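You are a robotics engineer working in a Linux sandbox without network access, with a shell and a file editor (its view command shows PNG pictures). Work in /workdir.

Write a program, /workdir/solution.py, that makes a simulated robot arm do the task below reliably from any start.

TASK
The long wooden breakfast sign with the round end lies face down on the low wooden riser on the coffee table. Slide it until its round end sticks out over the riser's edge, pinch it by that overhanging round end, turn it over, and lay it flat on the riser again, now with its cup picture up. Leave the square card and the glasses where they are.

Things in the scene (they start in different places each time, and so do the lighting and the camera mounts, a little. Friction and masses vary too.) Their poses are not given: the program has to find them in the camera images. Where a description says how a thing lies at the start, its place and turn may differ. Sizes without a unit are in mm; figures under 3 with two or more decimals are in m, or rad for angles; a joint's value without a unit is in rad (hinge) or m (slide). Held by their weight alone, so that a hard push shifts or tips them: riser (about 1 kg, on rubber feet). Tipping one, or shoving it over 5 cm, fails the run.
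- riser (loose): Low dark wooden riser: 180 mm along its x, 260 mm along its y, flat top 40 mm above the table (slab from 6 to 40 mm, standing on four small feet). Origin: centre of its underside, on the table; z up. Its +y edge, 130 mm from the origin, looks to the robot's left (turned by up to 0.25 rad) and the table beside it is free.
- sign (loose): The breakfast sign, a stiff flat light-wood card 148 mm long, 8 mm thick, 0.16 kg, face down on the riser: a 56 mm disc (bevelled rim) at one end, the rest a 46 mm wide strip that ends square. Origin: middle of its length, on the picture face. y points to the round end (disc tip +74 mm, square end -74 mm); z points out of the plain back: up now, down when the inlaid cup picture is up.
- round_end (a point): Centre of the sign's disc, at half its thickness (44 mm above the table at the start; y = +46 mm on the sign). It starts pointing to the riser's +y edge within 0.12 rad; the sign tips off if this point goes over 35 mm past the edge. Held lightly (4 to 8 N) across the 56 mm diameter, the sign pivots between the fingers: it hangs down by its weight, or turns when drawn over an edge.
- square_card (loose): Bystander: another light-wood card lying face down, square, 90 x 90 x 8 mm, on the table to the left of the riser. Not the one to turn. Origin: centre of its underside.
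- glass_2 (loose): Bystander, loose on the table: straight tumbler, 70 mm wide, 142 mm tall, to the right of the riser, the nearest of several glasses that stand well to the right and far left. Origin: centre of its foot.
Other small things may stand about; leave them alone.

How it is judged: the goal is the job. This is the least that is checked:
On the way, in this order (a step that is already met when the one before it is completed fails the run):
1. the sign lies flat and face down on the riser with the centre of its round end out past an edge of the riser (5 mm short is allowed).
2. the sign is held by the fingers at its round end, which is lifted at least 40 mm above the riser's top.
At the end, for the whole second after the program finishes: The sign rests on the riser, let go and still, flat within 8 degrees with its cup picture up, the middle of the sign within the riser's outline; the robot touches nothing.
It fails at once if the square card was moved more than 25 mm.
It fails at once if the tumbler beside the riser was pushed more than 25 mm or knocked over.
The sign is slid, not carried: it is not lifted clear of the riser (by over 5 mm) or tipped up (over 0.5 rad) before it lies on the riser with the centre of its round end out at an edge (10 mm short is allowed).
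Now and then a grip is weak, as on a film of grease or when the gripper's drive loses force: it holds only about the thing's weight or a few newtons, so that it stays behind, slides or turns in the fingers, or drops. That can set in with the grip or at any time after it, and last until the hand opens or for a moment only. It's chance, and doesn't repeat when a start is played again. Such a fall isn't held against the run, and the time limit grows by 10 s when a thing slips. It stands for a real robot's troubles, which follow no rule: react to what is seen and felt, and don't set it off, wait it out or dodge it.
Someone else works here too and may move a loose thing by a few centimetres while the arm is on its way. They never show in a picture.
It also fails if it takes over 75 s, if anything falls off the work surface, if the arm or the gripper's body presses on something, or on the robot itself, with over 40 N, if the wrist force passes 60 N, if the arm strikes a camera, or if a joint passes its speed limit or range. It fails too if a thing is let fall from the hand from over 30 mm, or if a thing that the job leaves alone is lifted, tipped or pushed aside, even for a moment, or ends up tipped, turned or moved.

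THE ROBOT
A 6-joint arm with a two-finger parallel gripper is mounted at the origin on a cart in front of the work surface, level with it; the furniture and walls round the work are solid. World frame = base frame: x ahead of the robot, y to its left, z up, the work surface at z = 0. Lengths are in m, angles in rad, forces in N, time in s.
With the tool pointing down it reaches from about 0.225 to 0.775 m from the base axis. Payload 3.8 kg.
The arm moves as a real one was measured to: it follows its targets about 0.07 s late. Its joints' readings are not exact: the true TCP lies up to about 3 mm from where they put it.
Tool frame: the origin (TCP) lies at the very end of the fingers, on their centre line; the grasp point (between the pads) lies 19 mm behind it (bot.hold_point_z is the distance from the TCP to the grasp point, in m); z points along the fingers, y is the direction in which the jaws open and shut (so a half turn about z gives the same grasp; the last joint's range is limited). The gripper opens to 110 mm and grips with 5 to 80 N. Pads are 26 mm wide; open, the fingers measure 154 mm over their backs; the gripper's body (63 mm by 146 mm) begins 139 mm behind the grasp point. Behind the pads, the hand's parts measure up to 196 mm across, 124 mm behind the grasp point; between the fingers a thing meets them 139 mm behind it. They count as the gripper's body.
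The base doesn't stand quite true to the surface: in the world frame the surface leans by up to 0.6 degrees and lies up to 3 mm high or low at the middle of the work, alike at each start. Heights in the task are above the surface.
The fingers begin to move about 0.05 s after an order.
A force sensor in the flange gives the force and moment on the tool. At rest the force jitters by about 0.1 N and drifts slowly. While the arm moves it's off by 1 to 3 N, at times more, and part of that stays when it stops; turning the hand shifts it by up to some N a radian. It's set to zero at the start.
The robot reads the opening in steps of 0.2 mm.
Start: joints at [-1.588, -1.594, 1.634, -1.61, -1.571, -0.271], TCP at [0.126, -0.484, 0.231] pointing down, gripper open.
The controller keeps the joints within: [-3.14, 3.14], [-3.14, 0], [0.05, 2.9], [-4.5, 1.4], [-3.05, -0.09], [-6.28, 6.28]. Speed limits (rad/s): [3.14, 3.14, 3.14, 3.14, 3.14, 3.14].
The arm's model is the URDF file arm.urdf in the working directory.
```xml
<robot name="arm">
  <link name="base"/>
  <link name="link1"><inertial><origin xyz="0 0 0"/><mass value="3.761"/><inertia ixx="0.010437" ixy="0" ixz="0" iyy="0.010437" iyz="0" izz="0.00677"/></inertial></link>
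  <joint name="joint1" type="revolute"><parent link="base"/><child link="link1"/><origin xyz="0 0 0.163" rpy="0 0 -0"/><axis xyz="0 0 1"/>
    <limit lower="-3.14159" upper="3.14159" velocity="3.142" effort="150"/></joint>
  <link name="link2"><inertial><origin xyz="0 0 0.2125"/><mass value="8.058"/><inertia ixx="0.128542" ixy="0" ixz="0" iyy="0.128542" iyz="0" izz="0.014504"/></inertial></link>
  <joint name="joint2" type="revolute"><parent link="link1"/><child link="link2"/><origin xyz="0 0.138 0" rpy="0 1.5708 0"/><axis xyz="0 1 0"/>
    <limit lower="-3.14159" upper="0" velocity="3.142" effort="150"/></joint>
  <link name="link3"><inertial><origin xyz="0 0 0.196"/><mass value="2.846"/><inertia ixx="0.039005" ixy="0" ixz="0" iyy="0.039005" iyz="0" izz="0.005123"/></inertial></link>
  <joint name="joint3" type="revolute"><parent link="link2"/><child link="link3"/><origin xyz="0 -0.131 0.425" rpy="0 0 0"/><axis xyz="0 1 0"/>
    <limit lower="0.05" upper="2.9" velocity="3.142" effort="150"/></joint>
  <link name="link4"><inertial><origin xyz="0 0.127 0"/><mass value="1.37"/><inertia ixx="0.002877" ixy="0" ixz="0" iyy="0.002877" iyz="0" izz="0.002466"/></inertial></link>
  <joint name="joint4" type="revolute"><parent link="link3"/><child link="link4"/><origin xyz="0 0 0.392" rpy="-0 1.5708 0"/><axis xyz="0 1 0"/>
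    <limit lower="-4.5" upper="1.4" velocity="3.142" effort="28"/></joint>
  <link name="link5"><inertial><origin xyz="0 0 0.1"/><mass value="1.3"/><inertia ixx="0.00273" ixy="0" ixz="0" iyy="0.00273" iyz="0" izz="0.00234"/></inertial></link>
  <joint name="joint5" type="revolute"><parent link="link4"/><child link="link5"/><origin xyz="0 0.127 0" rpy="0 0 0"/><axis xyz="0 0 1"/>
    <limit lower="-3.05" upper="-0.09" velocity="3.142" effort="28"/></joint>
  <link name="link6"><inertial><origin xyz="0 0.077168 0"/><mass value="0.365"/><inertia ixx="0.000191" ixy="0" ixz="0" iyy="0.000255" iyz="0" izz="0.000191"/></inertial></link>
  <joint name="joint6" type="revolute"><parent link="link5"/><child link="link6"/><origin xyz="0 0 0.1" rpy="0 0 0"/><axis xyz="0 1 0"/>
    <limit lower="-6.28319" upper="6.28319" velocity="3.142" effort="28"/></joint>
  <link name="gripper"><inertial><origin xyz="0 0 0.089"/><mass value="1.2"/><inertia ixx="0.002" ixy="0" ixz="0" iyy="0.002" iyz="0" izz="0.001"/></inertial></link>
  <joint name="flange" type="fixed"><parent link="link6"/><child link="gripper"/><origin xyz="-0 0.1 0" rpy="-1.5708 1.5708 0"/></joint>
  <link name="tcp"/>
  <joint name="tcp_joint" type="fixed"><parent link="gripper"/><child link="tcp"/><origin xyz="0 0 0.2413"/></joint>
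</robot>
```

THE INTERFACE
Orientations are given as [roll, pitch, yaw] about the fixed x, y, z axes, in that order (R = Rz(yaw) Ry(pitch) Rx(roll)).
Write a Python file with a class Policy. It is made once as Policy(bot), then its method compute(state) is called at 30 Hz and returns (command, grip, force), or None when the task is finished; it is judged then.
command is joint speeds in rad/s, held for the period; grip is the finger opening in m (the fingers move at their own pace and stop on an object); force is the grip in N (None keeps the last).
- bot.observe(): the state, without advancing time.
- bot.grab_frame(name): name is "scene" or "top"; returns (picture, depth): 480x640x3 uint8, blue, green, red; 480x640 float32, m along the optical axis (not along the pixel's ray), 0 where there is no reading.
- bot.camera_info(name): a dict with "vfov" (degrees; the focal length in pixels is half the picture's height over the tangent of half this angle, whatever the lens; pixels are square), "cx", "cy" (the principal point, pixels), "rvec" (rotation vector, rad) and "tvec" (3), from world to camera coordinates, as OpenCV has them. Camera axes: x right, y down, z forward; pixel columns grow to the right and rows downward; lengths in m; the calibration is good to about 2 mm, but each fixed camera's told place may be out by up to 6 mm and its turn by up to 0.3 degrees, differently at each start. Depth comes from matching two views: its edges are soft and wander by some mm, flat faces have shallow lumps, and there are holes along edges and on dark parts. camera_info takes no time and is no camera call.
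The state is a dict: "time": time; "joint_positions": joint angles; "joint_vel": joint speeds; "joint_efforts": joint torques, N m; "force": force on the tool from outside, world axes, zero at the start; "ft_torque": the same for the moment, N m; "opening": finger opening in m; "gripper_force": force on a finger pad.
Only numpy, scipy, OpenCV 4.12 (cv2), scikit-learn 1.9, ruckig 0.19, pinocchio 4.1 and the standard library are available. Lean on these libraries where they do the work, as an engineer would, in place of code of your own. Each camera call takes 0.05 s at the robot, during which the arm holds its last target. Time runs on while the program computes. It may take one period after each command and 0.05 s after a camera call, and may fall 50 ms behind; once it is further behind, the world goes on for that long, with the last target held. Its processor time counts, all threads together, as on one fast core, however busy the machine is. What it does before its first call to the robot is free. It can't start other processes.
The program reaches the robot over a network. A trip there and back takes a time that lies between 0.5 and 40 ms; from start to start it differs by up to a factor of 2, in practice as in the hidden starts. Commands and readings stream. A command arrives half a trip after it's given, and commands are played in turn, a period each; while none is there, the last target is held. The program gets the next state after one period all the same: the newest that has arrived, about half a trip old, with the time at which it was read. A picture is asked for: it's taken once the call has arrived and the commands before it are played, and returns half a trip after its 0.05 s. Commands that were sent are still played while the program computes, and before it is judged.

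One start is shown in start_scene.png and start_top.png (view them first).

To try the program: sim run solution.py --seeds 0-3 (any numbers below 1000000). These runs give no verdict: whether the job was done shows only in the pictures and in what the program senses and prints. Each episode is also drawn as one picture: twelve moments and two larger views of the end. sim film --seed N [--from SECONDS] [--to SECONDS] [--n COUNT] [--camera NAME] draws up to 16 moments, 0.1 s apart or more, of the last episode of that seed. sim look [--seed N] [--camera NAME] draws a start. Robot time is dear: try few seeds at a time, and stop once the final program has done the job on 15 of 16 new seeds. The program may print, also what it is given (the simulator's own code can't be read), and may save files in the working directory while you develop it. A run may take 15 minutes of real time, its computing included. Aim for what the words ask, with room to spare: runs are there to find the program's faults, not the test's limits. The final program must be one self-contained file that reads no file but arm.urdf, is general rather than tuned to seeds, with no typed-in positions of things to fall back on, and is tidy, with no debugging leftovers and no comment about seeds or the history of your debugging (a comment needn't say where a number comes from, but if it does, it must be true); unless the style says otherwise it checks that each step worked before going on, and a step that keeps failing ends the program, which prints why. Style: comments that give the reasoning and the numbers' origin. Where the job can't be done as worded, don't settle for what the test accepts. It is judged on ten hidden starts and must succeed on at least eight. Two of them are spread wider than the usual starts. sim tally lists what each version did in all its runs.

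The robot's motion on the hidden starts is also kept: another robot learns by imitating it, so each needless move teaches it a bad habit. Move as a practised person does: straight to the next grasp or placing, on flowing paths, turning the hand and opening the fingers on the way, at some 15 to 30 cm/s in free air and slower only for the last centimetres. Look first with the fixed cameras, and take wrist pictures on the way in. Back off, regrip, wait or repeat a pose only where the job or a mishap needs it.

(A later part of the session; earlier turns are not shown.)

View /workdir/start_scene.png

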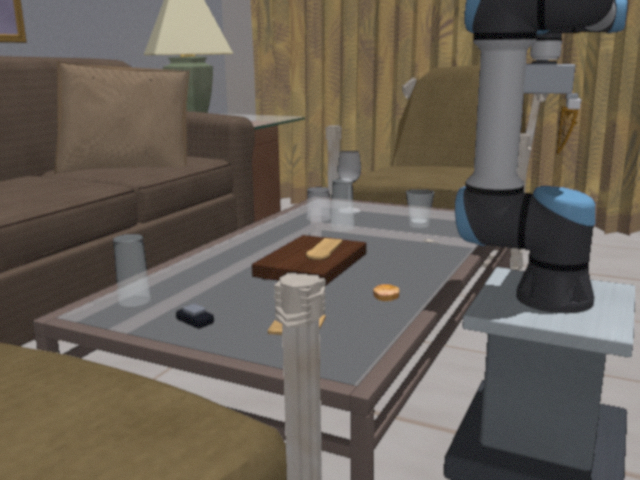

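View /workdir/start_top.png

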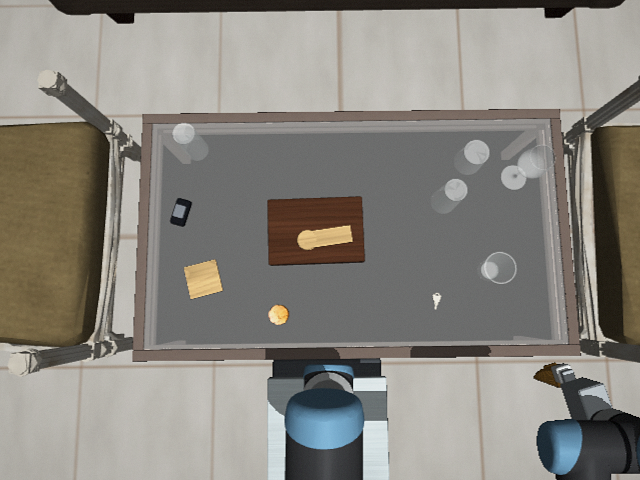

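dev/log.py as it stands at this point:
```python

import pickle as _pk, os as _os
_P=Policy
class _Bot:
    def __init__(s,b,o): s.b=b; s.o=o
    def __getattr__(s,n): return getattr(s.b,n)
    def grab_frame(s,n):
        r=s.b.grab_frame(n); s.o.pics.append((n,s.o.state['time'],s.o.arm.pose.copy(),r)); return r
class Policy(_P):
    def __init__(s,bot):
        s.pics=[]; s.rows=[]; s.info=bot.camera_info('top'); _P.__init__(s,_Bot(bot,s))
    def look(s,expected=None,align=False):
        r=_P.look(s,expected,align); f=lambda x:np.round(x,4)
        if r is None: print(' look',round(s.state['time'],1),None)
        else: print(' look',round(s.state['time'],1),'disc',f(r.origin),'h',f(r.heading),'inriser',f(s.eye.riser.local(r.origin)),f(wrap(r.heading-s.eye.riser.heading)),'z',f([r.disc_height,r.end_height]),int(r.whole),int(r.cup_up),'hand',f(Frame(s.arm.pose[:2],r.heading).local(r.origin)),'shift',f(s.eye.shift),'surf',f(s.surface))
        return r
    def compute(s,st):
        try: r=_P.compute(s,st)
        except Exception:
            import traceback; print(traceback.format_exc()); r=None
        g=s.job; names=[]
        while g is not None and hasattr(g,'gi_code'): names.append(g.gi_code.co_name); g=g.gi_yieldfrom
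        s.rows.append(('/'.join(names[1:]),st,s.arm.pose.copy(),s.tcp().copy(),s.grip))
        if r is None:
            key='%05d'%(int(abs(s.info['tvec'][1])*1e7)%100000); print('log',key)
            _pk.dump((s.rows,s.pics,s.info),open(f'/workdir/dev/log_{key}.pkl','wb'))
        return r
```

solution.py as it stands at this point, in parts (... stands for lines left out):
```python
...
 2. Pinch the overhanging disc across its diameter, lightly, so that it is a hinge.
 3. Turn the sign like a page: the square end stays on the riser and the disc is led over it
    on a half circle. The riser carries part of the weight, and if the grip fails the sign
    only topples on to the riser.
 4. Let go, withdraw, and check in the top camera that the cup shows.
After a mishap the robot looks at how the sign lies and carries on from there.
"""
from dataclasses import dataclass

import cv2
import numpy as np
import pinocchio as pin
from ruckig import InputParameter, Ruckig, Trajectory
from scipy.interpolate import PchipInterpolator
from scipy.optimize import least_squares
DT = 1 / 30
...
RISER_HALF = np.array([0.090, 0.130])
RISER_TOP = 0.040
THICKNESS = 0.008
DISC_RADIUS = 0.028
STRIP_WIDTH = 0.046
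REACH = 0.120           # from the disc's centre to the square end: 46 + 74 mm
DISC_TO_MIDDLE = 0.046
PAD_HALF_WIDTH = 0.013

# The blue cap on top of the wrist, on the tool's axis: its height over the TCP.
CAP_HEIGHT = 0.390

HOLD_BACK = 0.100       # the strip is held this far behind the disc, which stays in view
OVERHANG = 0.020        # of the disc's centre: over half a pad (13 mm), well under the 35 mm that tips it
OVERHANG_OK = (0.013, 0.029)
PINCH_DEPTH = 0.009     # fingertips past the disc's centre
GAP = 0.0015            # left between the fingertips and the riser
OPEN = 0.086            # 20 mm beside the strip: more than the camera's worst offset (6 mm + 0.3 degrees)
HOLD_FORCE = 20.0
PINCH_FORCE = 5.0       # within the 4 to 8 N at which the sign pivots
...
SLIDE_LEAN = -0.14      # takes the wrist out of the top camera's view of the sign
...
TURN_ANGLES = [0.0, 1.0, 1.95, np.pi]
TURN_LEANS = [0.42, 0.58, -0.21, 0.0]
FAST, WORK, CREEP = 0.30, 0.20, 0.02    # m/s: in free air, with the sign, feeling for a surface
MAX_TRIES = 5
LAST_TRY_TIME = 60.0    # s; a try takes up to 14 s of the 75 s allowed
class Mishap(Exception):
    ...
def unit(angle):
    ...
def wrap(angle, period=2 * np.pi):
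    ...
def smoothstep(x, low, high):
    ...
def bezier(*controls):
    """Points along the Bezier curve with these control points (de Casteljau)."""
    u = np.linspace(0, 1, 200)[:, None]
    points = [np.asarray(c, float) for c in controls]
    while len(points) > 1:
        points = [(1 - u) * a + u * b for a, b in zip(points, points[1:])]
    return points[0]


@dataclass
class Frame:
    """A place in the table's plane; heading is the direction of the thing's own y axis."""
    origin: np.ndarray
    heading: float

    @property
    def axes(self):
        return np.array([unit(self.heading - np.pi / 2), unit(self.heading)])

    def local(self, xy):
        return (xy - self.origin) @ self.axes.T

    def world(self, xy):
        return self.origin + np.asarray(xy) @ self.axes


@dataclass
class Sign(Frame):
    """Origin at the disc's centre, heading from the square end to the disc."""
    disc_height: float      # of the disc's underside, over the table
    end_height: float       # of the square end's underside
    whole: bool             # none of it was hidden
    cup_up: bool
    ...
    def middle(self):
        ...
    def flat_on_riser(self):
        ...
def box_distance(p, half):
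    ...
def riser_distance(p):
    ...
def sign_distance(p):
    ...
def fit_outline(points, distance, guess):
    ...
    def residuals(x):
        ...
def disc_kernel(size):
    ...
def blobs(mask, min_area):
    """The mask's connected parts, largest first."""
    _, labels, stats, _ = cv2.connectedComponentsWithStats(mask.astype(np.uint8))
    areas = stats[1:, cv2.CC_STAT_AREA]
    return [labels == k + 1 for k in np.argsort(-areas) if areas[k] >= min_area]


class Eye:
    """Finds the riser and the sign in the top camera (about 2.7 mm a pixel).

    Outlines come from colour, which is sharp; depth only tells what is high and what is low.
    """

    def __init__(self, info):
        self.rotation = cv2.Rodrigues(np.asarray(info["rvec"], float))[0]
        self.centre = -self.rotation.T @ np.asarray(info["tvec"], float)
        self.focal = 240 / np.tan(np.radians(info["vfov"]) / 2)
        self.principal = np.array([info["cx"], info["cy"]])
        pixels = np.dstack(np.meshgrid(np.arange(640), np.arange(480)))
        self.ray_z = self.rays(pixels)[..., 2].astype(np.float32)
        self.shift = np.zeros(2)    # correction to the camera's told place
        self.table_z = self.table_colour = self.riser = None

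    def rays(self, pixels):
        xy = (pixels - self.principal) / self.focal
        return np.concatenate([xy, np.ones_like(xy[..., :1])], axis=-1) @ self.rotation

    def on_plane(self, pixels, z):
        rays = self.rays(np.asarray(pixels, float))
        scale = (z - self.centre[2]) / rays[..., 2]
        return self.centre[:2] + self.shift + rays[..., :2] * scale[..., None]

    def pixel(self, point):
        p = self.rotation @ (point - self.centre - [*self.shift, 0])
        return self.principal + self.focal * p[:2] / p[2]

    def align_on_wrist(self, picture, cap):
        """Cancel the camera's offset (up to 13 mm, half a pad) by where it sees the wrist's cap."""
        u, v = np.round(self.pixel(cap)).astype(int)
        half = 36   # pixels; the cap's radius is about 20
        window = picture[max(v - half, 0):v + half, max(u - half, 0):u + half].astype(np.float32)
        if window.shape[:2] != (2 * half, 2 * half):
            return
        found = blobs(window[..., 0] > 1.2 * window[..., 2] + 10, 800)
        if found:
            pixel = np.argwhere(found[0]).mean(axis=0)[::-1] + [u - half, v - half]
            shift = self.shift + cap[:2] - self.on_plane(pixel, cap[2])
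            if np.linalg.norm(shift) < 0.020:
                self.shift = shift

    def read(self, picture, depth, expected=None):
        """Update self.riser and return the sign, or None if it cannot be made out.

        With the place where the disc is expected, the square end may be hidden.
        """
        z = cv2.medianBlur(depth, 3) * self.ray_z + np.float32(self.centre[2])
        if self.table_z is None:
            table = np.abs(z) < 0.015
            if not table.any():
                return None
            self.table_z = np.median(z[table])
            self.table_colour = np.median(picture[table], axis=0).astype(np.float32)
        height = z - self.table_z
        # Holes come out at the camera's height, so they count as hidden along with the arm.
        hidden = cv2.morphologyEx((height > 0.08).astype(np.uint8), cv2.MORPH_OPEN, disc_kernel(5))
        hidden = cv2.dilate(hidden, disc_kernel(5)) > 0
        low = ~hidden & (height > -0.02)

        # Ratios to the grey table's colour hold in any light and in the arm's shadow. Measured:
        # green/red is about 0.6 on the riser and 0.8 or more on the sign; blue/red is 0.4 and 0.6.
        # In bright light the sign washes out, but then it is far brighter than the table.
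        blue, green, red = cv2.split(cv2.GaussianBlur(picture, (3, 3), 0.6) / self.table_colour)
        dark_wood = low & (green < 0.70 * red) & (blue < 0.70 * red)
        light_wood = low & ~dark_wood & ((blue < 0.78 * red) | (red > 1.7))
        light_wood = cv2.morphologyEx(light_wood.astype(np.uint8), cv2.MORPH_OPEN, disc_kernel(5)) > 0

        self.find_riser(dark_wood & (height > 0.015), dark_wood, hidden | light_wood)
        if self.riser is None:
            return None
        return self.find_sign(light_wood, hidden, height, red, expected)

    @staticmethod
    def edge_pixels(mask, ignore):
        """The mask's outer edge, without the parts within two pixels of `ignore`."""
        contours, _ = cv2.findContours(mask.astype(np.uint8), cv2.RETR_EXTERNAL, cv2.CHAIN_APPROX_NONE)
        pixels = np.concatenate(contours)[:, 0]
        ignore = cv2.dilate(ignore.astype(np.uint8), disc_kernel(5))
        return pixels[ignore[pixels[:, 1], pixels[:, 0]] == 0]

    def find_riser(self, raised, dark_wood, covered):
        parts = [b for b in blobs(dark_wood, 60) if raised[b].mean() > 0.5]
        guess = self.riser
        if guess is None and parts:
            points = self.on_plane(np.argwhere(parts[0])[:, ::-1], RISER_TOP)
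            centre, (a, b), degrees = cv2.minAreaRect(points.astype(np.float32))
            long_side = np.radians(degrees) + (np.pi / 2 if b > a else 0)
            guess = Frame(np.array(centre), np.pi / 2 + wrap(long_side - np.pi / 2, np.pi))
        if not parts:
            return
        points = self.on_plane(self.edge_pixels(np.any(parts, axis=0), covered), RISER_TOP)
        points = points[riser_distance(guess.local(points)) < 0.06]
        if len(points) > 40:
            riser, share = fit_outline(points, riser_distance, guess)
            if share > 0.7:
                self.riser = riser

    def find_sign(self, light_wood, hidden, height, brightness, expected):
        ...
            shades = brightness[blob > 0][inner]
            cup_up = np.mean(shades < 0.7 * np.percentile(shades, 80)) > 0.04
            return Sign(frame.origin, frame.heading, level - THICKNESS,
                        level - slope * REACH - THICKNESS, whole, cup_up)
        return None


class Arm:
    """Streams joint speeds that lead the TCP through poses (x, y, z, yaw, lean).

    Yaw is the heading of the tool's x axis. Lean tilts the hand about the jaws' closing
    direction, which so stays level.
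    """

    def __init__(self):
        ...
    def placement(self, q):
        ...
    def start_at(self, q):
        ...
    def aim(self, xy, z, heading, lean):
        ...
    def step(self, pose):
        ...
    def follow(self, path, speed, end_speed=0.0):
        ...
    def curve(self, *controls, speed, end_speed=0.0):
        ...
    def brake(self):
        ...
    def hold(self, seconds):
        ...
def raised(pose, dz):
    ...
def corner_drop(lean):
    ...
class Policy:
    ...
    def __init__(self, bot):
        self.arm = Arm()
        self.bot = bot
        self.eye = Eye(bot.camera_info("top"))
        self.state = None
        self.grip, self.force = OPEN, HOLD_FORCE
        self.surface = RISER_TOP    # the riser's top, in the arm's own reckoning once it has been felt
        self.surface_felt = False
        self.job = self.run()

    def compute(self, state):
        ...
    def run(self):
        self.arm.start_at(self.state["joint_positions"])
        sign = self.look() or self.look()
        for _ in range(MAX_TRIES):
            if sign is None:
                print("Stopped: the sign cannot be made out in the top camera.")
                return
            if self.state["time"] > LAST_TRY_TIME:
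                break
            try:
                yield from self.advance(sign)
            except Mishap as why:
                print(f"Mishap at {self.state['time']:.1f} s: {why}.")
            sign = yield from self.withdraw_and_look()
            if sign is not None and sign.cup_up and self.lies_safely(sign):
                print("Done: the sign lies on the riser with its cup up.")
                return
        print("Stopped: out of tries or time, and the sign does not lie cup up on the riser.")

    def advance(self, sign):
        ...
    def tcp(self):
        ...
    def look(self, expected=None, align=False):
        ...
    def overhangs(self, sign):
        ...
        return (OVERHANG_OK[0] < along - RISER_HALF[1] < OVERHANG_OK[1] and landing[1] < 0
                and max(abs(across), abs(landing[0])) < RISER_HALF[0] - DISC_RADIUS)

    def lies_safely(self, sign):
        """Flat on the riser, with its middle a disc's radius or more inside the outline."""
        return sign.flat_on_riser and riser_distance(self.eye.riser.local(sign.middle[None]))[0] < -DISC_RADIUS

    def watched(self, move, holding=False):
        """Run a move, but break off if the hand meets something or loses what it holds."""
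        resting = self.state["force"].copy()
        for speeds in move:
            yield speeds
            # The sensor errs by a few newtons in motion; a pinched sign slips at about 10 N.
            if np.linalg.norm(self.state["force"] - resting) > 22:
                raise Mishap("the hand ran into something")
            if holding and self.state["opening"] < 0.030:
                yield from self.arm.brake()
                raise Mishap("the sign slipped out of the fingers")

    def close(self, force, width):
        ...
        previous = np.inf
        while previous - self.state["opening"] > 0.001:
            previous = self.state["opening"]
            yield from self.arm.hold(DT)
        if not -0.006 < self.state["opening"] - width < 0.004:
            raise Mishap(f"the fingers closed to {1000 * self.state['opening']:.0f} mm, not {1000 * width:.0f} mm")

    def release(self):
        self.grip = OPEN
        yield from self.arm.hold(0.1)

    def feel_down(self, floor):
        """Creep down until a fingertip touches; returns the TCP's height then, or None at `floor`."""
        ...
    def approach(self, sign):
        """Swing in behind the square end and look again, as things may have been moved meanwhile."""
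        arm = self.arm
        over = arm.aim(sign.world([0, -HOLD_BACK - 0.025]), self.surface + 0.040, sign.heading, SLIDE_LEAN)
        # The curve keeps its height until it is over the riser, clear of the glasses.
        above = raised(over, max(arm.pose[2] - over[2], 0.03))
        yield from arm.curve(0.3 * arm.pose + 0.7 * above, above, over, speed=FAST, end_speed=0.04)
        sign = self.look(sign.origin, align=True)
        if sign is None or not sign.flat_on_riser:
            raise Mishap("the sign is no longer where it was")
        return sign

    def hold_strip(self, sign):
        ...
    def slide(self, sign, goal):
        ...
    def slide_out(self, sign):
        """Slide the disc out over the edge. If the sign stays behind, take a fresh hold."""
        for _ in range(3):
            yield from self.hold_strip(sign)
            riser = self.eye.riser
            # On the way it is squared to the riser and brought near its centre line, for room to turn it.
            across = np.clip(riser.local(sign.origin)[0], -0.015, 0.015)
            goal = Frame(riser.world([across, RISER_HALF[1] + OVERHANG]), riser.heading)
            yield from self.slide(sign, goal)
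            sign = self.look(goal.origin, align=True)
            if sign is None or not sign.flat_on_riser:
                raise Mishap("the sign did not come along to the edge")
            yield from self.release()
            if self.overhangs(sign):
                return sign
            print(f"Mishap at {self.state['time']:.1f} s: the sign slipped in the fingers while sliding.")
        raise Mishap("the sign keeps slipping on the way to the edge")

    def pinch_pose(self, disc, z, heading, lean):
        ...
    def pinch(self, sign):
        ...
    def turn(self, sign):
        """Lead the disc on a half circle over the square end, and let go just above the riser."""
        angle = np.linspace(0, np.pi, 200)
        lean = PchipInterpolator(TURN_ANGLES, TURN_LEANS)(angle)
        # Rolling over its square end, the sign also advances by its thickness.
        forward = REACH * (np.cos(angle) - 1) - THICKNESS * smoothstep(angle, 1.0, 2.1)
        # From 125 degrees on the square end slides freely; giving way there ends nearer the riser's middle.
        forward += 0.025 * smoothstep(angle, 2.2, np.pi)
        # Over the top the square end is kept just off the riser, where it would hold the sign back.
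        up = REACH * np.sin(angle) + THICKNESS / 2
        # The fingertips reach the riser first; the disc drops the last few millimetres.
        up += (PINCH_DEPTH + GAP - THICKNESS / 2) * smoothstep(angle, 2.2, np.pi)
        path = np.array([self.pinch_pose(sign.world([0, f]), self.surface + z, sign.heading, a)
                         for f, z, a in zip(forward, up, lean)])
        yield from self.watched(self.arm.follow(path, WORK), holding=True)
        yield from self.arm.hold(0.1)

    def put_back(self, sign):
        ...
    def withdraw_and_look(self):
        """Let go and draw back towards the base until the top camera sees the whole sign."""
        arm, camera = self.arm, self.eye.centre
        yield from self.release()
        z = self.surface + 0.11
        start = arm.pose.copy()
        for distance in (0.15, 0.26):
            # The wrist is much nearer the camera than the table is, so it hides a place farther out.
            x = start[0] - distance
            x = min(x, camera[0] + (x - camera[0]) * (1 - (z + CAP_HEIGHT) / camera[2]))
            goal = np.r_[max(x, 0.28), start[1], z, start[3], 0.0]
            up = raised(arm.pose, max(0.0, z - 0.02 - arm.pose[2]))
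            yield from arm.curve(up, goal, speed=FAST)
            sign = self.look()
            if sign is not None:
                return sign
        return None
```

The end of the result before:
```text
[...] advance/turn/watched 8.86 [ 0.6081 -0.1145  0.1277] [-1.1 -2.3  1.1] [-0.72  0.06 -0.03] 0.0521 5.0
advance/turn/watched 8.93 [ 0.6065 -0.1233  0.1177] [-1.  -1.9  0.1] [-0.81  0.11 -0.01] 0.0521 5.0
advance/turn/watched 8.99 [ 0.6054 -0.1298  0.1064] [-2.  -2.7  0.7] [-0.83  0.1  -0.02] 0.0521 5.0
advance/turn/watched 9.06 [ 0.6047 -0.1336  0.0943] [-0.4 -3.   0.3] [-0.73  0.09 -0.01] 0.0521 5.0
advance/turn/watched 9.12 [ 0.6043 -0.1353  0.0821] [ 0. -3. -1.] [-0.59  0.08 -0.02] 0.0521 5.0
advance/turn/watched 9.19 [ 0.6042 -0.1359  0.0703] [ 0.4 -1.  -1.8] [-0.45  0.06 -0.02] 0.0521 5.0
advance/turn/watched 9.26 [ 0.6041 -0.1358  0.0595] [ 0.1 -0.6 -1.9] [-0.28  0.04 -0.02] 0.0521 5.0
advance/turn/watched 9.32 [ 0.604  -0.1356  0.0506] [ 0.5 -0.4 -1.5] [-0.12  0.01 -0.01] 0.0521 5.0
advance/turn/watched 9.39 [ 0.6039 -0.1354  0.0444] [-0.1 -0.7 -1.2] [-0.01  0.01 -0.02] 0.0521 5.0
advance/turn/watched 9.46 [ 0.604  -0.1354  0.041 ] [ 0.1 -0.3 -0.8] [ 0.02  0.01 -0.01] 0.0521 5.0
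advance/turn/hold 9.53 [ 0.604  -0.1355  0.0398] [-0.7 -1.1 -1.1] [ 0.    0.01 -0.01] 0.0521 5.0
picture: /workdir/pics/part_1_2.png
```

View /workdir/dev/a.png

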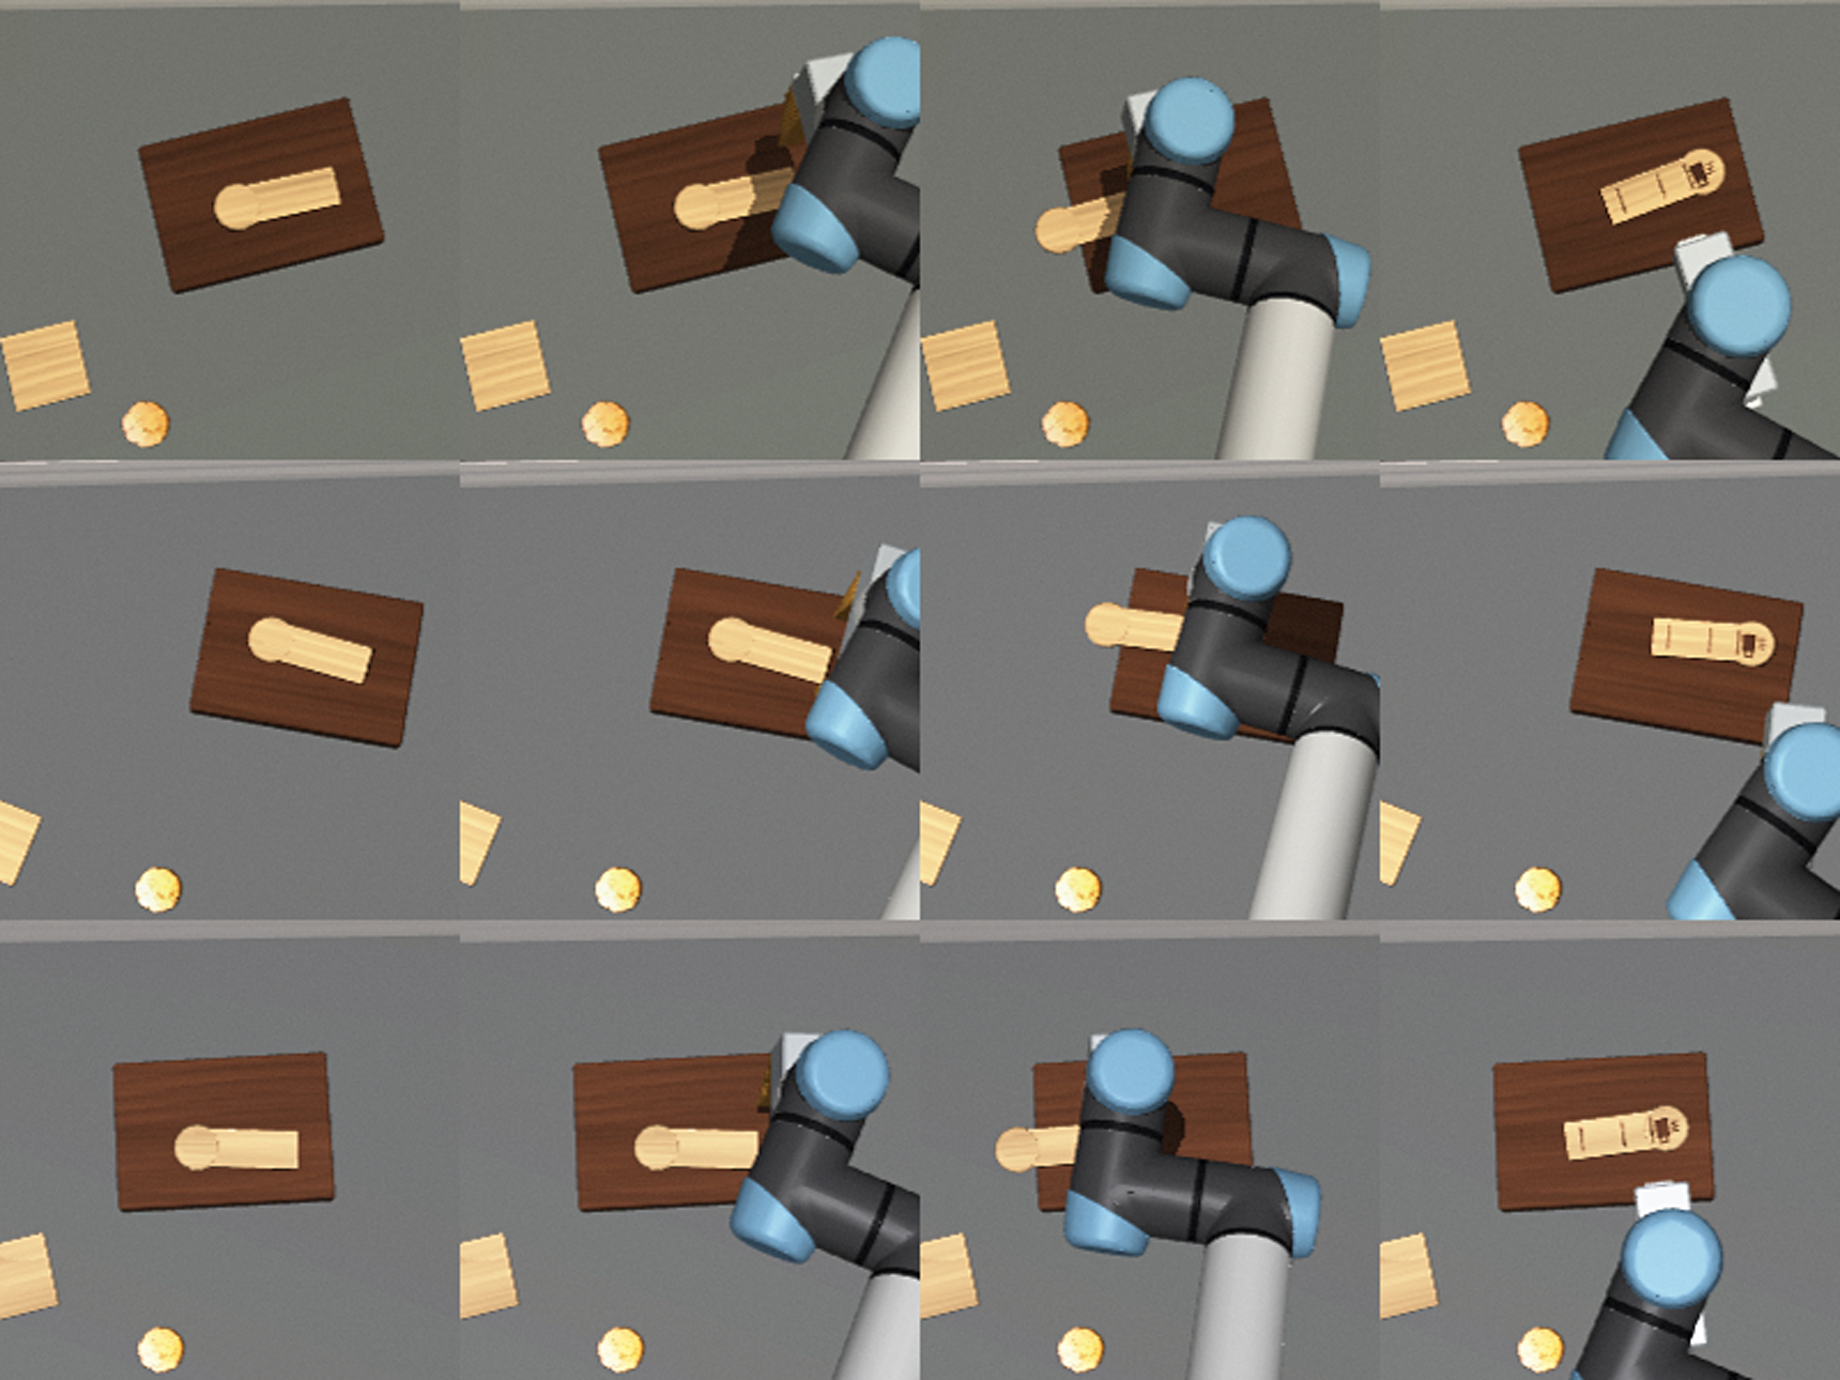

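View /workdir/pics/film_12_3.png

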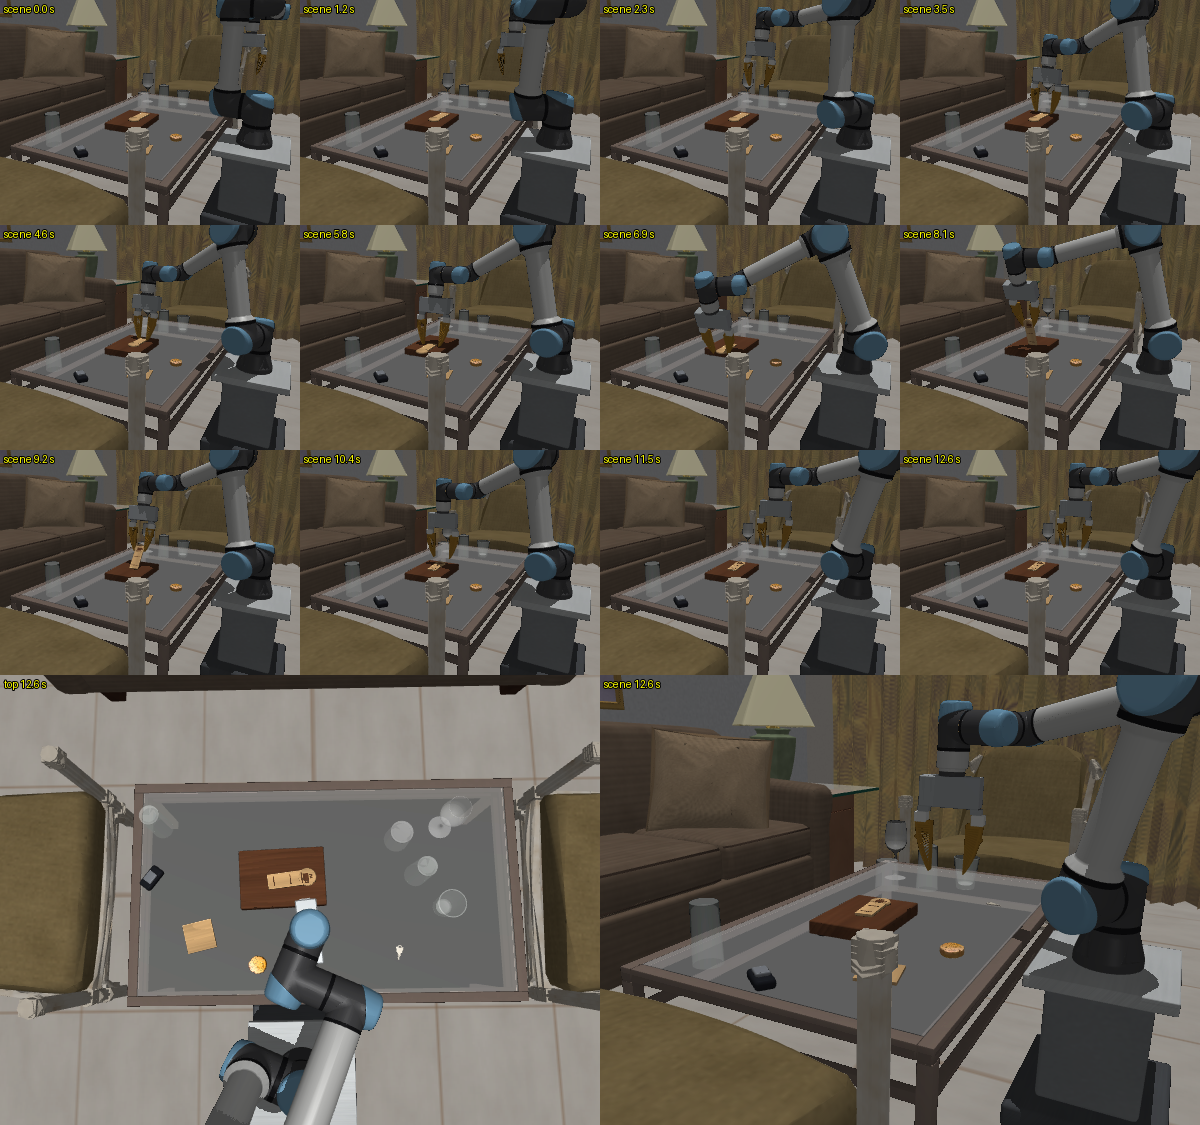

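```bash
cd /workdir; cat > dev/capfit.py <<'E'
import sys,pickle; sys.path.insert(0,'.')
from solution import *
np.set_printoptions(precision=4,suppress=True)
arm=Arm(); tiles=[]
for key in ('79411','51057','20455'):
    rows,pics,info=pickle.load(open(f'dev/log_{key}.pkl','rb')); e=Eye(info); e.read(*pics[0][3])
    for n,t,pose,(im,dp) in pics[1:4]:
        arm.start_at(rows[0][1]['joint_positions'])
        arm.q=[r for r in rows if r[1]['time']<=t][-1][1]['joint_positions'].copy()
        for _ in range(5): arm.step(pose)
        T=arm.placement(arm.q); L5=arm.data.oMi[5]; L6=arm.data.oMi[6]; cap=T.act(np.array([0,0,-.39]))
        u,v=np.round(e.pixel(cap)).astype(int); w=im[v-36:v+36,u-36:u+36].astype(float); b=blobs(w[...,0]>1.2*w[...,2]+10,800)[0]
        px=np.argwhere(cv2.erode(b.astype(np.uint8),disc_kernel(15)))[:,::-1]+[u-36,v-36]; d=dp[px[:,1],px[:,0]]
        P=e.centre+e.rays(px)*d[:,None]-[0,0,e.table_z]; Q=(P-L6.translation)@L5.rotation
        print(key,b.sum(),'top in link5',np.median(Q,0),'slope',np.polyfit(Q[:,2],Q[:,1],1)[0].round(3),L5.rotation[:,2],L5.rotation[:,1])
        w=w.astype(np.uint8); w=cv2.resize(w,None,fx=6,fy=6,interpolation=cv2.INTER_CUBIC); c=cv2.findContours(cv2.resize(b.astype(np.uint8),None,fx=6,fy=6,interpolation=0),0,1)[0]; cv2.drawContours(w,c,-1,(0,0,255)); tiles.append(w)
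    im=pics[3][3][0]; s=e.read(*pics[3][3]); u,v=e.pixel(np.r_[s.middle,.048]).astype(int)
    bl,g,r=cv2.split(cv2.GaussianBlur(im,(3,3),.6)/e.table_colour); dk=(g<.7*r)&(bl<.7*r); lw=~dk&((bl<.78*r)|(r>1.7))
    m=np.dstack([dk*255,lw*120,cv2.morphologyEx(lw.astype(np.uint8),cv2.MORPH_OPEN,disc_kernel(5))*255]).astype(np.uint8)
    tiles.append(cv2.resize(m[v-36:v+36,u-36:u+36],None,fx=6,fy=6,interpolation=0))
cv2.imwrite('dev/a.png',np.vstack([np.hstack(tiles[i:i+4]) for i in (0,4,8)]))
E
python dev/capfit.py
```

View /workdir/dev/a.png

```text
79411 1262 top in link5 [-0.0044 -0.0609 -0.0138] slope 1.96 [ 0.8934 -0.441  -0.0857] [-0.0275  0.1368 -0.9902]
79411 1164 top in link5 [-0.0045 -0.0586 -0.0112] slope 2.522 [ 0.9652 -0.2534 -0.0649] [-0.0309  0.1361 -0.9902]
79411 1567 top in link5 [-0.0026 -0.0593 -0.0086] slope 0.596 [ 0.8682 -0.4963 -0.    ] [-0. -0. -1.]
51057 1233 top in link5 [-0.0041 -0.06   -0.0035] slope -0.053 [ 0.8605 -0.5085 -0.0314] [ 0.0424  0.1329 -0.9902]
51057 1107 top in link5 [-0.0023 -0.0583 -0.003 ] slope 2.617 [ 0.949  -0.3147 -0.016 ] [ 0.0286  0.1366 -0.9902]
51057 1512 top in link5 [-0.0031 -0.0583 -0.0013] slope 2.453 [ 0.8015 -0.5979 -0.    ] [-0.  0. -1.]
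20455 1251 top in link5 [ 0.001  -0.0632 -0.0045] slope 2.155 [ 0.9136 -0.4033 -0.0516] [ 0.0056  0.1394 -0.9902]
20455 1140 top in link5 [ 0.0036 -0.0583 -0.0037] slope 0.029 [ 0.988  -0.1523 -0.0273] [-0.0059  0.1394 -0.9902]
20455 1527 top in link5 [ 0.0041 -0.0597 -0.0004] slope 1.04 [ 0.9194 -0.3933 -0.    ] [-0. -0. -1.]
```

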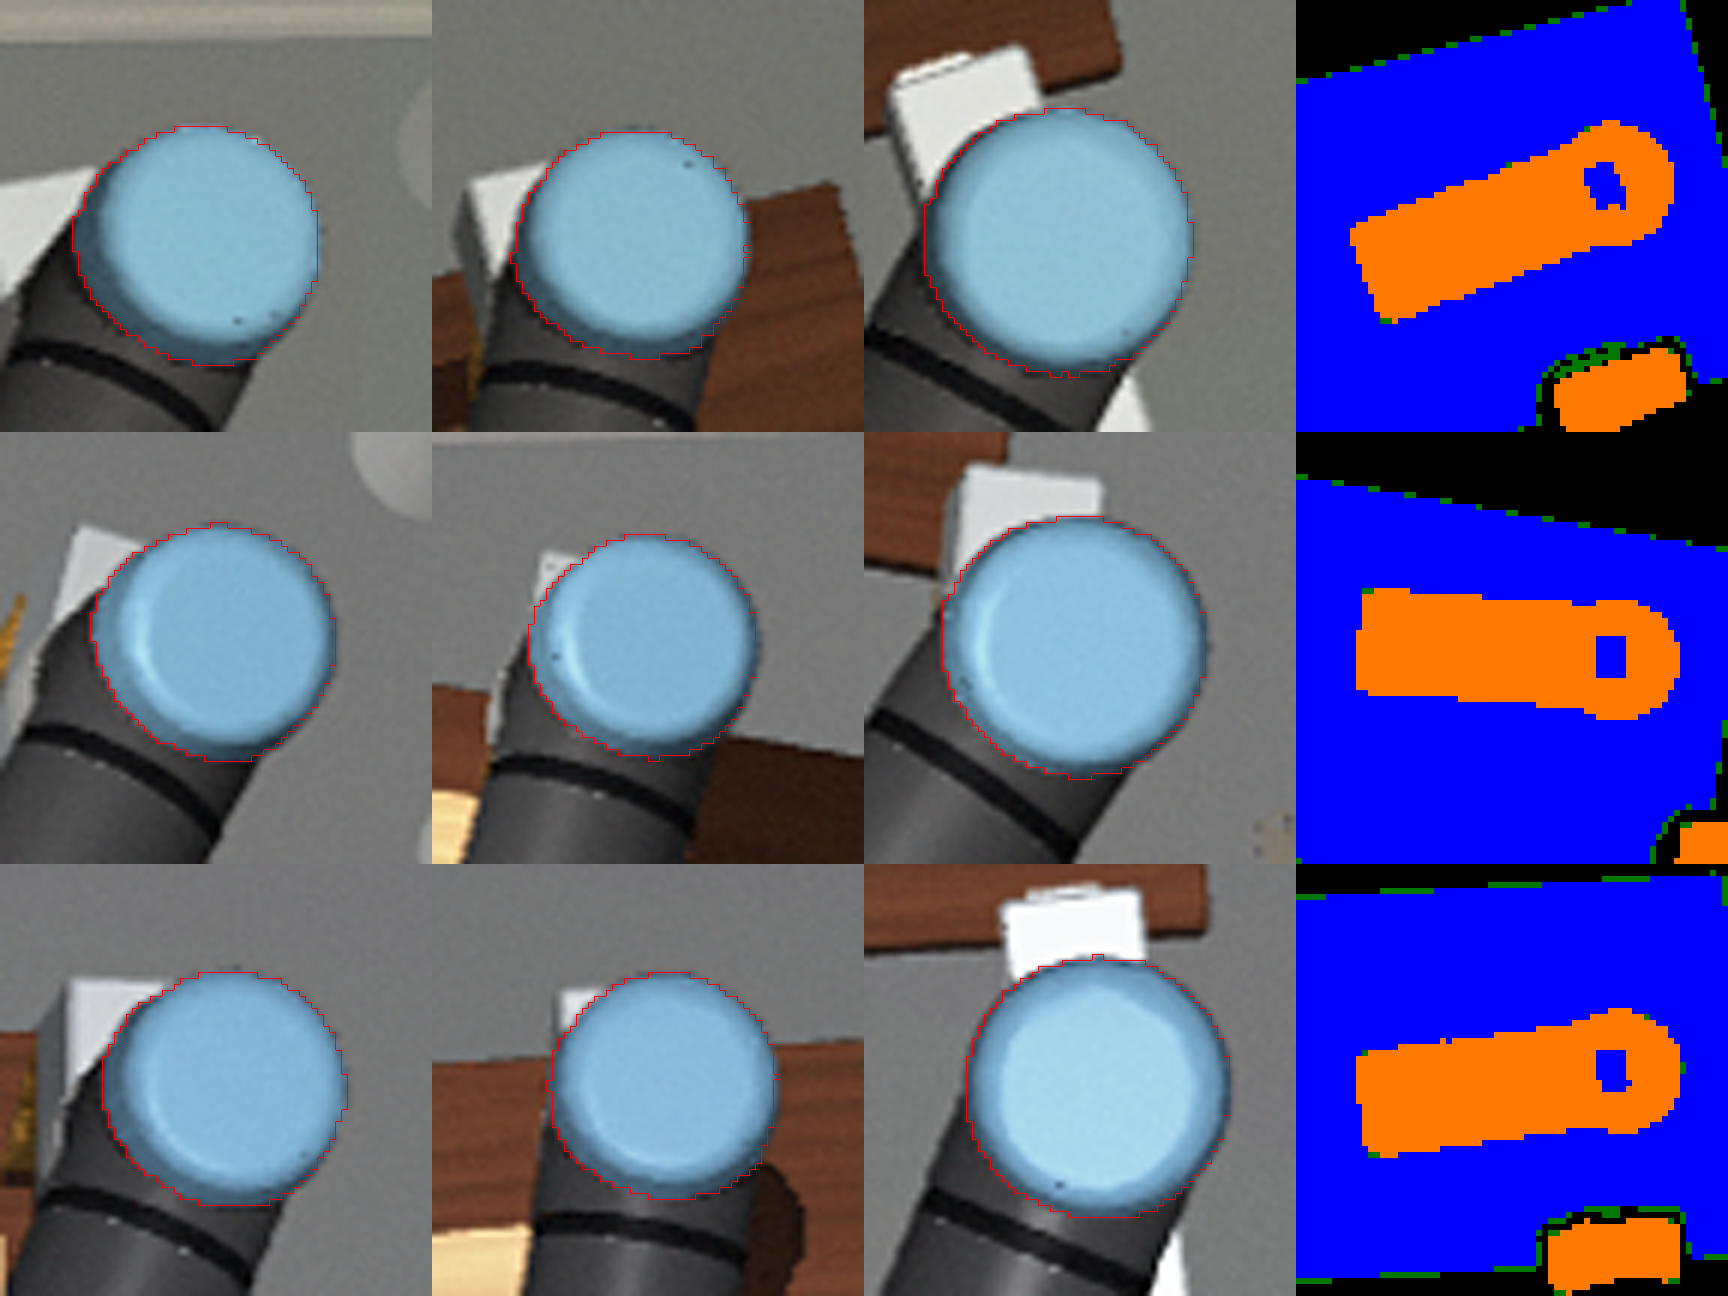

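```bash
cd /workdir; cat > dev/capfit2.py <<'E'
import sys,pickle; sys.path.insert(0,'.')
from solution import *
np.set_printoptions(precision=1,suppress=True,linewidth=200)
arm=Arm()
for H in (.39,.38,.37):
  for key in sys.argv[1:]:
    rows,pics,info=pickle.load(open(f'dev/log_{key}.pkl','rb')); e=Eye(info); o=[]
    for n,t,pose,(im,dp) in pics[1:4]:
        arm.q=[r for r in rows if r[1]['time']<=t][-1][1]['joint_positions'].copy(); arm.pose=pose
        for _ in range(5): arm.step(pose)
        e.align_on_wrist(im,arm.placement(arm.q).act(np.array([0,0,-H]))); o.append(e.shift*1000)
    print(H,key,*o)
E
python dev/capfit2.py 79411 51057 20455
```

```text
0.39 79411 [ 7.5 -7.2] [ 8.  -5.9] [ 5.8 -6.1]
0.39 51057 [-2.3 -1.5] [-1.5 -1.3] [-1.9 -1.6]
0.39 20455 [1.3 2.4] [2.5 3.7] [1.3 3.8]
0.38 79411 [ 4.4 -4.3] [ 5.2 -4.4] [ 5.  -5.2]
0.38 51057 [-4.4  1.6] [-4.   0.6] [-2.8 -0.2]
0.38 20455 [-0.9  4.8] [0.2 4.5] [0.8 3.9]
0.37 79411 [ 1.4 -1.4] [ 2.4 -3. ] [ 4.2 -4.4]
0.37 51057 [-6.5  4.8] [-6.6  2.5] [-3.7  1.2]
0.37 20455 [-3.   7.2] [-2.2  5.3] [0.2 4.1]
```

```bash
cd /workdir; python - <<'E'
s=open('solution.py').read()
def rep(a,b):
    global s
    assert s.count(a)==1,a
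    s=s.replace(a,b)
def between(a,b,new):
    global s
    i=s.index(a); j=s.index(b,i); s=s[:i]+new+s[j:]
rep('''# The blue cap on top of the wrist, on the tool's axis: its height over the TCP.
CAP_HEIGHT = 0.390''','''# The blue cap on top of the wrist lies on the tool's axis. This distance from the TCP is the one at
# which views of it from different angles gave the same camera offset.
CAP_HEIGHT = 0.380''')
rep("    whole: bool             # none of it was hidden\n","")
between("        self.find_riser(dark_wood &","    @staticmethod",'''        riser = self.find_riser(dark_wood, height, hidden | light_wood)
        if riser is None:
            return None
        self.riser = riser
        for blob in blobs(light_wood, 150):
            sign = self.match_sign(blob, hidden, height, dark_wood, expected)
            if sign is not None:
                return sign
        return None

''')
between("    def find_riser","class Arm:",'''    def find_riser(self, dark_wood, height, covered):
        # The arm and the sign may cut the riser's top into several parts.
        parts = [part for part in blobs(dark_wood, 60) if np.median(height[part]) > RISER_TOP / 2]
        if not parts:
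            return None
        guess = self.riser
        if guess is None:
            points = self.on_plane(np.argwhere(parts[0])[:, ::-1], RISER_TOP)
            centre, (a, b), degrees = cv2.minAreaRect(points.astype(np.float32))
            long_side = np.radians(degrees) + (np.pi / 2 if b > a else 0)
            guess = Frame(np.array(centre), np.pi / 2 + wrap(long_side - np.pi / 2, np.pi))
        points = self.on_plane(self.edge_pixels(np.any(parts, axis=0), covered), RISER_TOP)
        points = points[riser_distance(guess.local(points)) < 0.08]
        if len(points) < 40:
            return None
        riser, share = fit_outline(points, riser_distance, guess)
        return riser if share > 0.7 else None

    def match_sign(self, blob, hidden, height, dark_wood, expected):
        """The sign, if this light blob has its outline (the card and other small things do not)."""
        contours, _ = cv2.findContours(blob.astype(np.uint8), cv2.RETR_EXTERNAL, cv2.CHAIN_APPROX_NONE)
        blob = cv2.drawContours(np.zeros(blob.shape, np.uint8), contours, -1, 1, cv2.FILLED)
        inset = cv2.distanceTransform(blob, cv2.DIST_L2, 5)
        core = (inset > 3) & ~hidden & (height < 0.08)      # depth is soft near edges
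        edge = self.edge_pixels(blob, hidden)
        if core.sum() < 50 or len(edge) < 30:
            return None
        pixels, heights = np.argwhere(core)[:, ::-1], height[core]
        body = self.on_plane(pixels, heights)
        centre, top = body.mean(axis=0), heights.mean()
        if np.linalg.norm(centre - self.riser.origin) > 0.30:
            return None

        # A sign that has tipped off the riser slopes and looks short, so it is fitted in its own plane.
        gradient = np.linalg.lstsq(body - centre, heights - top)[0]
        if np.linalg.norm(gradient) < 0.15:     # no more than the depth's lumps
            gradient = np.zeros(2)
        unfold = np.eye(2) + np.outer(gradient, gradient) / (1 + np.sqrt(1 + gradient @ gradient))

        def in_plane(pixels):
            level = top + (self.on_plane(pixels, top) - centre) @ gradient
            return (self.on_plane(pixels, level) - centre) @ unfold

        # The disc is the widest part, and the rest of the blob lies behind it.
        disc = in_plane(cv2.minMaxLoc(inset)[3])
        frame, share = fit_outline(in_plane(edge), sign_distance, Frame(disc, np.arctan2(disc[1], disc[0])))
        disc, end = np.linalg.solve(unfold, frame.world([[0, 0], [0, -REACH]]).T).T
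        seen = -frame.local(in_plane(np.argwhere(blob)[:, ::-1]))[:, 1].min()
        near = expected is not None and np.linalg.norm(centre + disc - expected) < 0.08
        # With under 45 mm of it in view behind the disc's centre, the heading is unsure.
        if share < 0.85 or seen < (0.045 if near else REACH - 0.015):
            return None
        # The cup is an inlay of dark wood that fills about half of this circle.
        cup = np.linalg.norm(frame.local(in_plane(pixels)), axis=1) < 0.012
        cup_up = dark_wood[core][cup].sum() > 0.15 * cup.sum()
        return Sign(centre + disc, np.arctan2(*(disc - end)[::-1]), top + disc @ gradient - THICKNESS,
                    top + end @ gradient - THICKNESS, cup_up)


''')
between("    def watched","    def release",'''    def watched(self, move, limit=28.0, holding=False):
        """Run a move, but break off if the hand meets something or loses what it holds.

        The usual limit leaves room for the sensor's errors (up to 8 N with the hand turning) and for
        the 10 N or so at which a pinched sign that is pressed on the riser slides up the pads.
        """
        arm, resting = self.arm, self.state["force"].copy()
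        for speeds in move:
            yield speeds
            if np.linalg.norm(self.state["force"] - resting) > limit:
                yield arm.step(arm.pose - 4 * arm.rate)     # the target is some 4 periods ahead of the reading
                raise Mishap("the hand ran into something")
            if holding and self.state["opening"] < 0.035:
                yield from arm.brake()
                raise Mishap("the sign slipped out of the fingers")

    def close(self, force, width):
        """Close on something `width` wide. The soft pads read up to 4 mm less than the true width."""
        self.grip, self.force = 0.0, force
        for _ in range(20):
            yield from self.arm.hold(DT)
            excess = self.state["opening"] - width
            if excess < -0.010 or (excess < 0.004 and self.state["gripper_force"] > 0.6 * force):
                break
        if not -0.006 < excess < 0.004:
            raise Mishap(f"the fingers closed to {1000 * self.state['opening']:.0f} mm, not {1000 * width:.0f} mm")

''')
rep('''        sign = self.look(sign.origin, align=True)
        if sign is None or not sign.flat_on_riser:
            raise Mishap("the sign is no longer where it was")
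        return sign
''','''        seen = self.look(sign.origin, align=True)
        if seen is None and self.retrying:
            return sign     # lying askew, it may be under the arm; closing the fingers will tell
        if seen is None or not seen.flat_on_riser:
            raise Mishap("the sign is no longer where it was")
        return seen
''')
rep("        self.surface_felt = False\n","        self.surface_felt = False\n        self.retrying = False\n")
rep('''                return
        print("Stopped: out''','''                return
            self.retrying = True
        print("Stopped: out''')
rep('''            yield from self.release()
            if self.overhangs''','''            # The held strip is centred between the fingers, which shows what offset is left across it.
            offset = sign.local(self.arm.pose[:2])[0]
            if abs(offset) < 0.008:
                sign = self.eye.correct(offset * sign.axes[0], sign)
            yield from self.release()
            if self.overhangs''')
rep('''    def read(self''','''    def correct(self, offset, sign):
        """Shift this and all later readings by `offset`."""
        self.shift = self.shift + offset
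        self.riser = replace(self.riser, origin=self.riser.origin + offset)
        return replace(sign, origin=sign.origin + offset)

    def read(self''')
rep("import dataclass","import dataclass, replace")
rep('''        yield from self.watched(self.arm.follow(path, WORK), holding=True)
        yield from self.arm.hold(0.1)
''','''        # The last centimetre is slow, in case the sign has dropped and lies under the fingers.
        last = np.flatnonzero(path[:, 2] > path[-1, 2] + 0.010)[-1]
        yield from self.watched(self.arm.follow(path[:last + 1], WORK, end_speed=0.05), holding=True)
        yield from self.watched(self.arm.follow(path[last:], 0.05), limit=10.0)
''')
rep('''        z = self.surface + 0.11
''','''        z = max(self.surface + 0.11, arm.pose[2] + 0.05)
''')
open('solution.py','w').write(s)
s=open('dev/log.py').read(); rep("int(r.whole),","'cup',"); open('dev/log.py','w').write(s)
E
cat > dev/off2.py <<'E'
import sys,pickle,glob,time; sys.path.insert(0,'.')
from solution import *
np.set_printoptions(precision=4,suppress=True,linewidth=200)
rng=np.random.default_rng(0)
for key in sys.argv[1:]:
    rows,pics,info=pickle.load(open(f'dev/log_{key}.pkl','rb')); e=Eye(info); s=None
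    for i,(n,t,pose,fr) in enumerate(pics):
        exp=None if i==0 else pose[:2]+[0,.11]
        t0=time.process_time(); s=e.read(*fr,exp); dt=time.process_time()-t0; r=e.riser; bad=0;none=0
        if i:
          for _ in range(15):
            e.riser=Frame(r.origin+.05*unit(rng.uniform(0,7)),r.heading+rng.uniform(-.25,.25))
            if e.read(*fr,exp) is None: none+=1
            else: bad+=np.linalg.norm(e.riser.origin-r.origin)>.003
        e.riser=r
        print(key,i,round(dt,3),bad,none,s and (s.origin,round(float(s.heading),3),round(float(s.disc_height),4),round(float(s.end_height),4),bool(s.cup_up)))
E
python dev/off2.py 79411 51057 20455
```

```text
79411 0 0.103 0 0 (array([0.567, 0.022]), 1.769, 0.0398, 0.0398, False)
79411 1 0.067 0 0 (array([0.5669, 0.0215]), 1.771, 0.0409, 0.0409, False)
79411 2 0.071 0 0 (array([0.5409, 0.1378]), 1.848, 0.0406, 0.0406, False)
79411 3 0.057 0 0 (array([ 0.6068, -0.0773]), -1.229, 0.0398, 0.0398, True)
51057 0 0.058 0 0 (array([ 0.6194, -0.015 ]), 1.262, 0.0402, 0.0402, False)
51057 1 0.045 0 0 (array([ 0.6193, -0.0148]), 1.262, 0.0405, 0.0405, False)
51057 2 0.053 0 1 (array([0.6404, 0.0855]), 1.413, 0.0413, 0.0413, False)
51057 3 0.044 0 0 (array([ 0.6103, -0.1354]), -1.682, 0.0398, 0.0398, True)
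20455 0 0.07 0 0 (array([0.5583, 0.0755]), 1.531, 0.0393, 0.0393, False)
20455 1 0.046 0 0 (array([0.558 , 0.0752]), 1.537, 0.04, 0.04, False)
20455 2 0.048 0 0 (array([0.5569, 0.1946]), 1.656, 0.0403, 0.0403, False)
20455 3 0.05 0 0 (array([ 0.5801, -0.0291]), -1.449, 0.04, 0.04, True)
```

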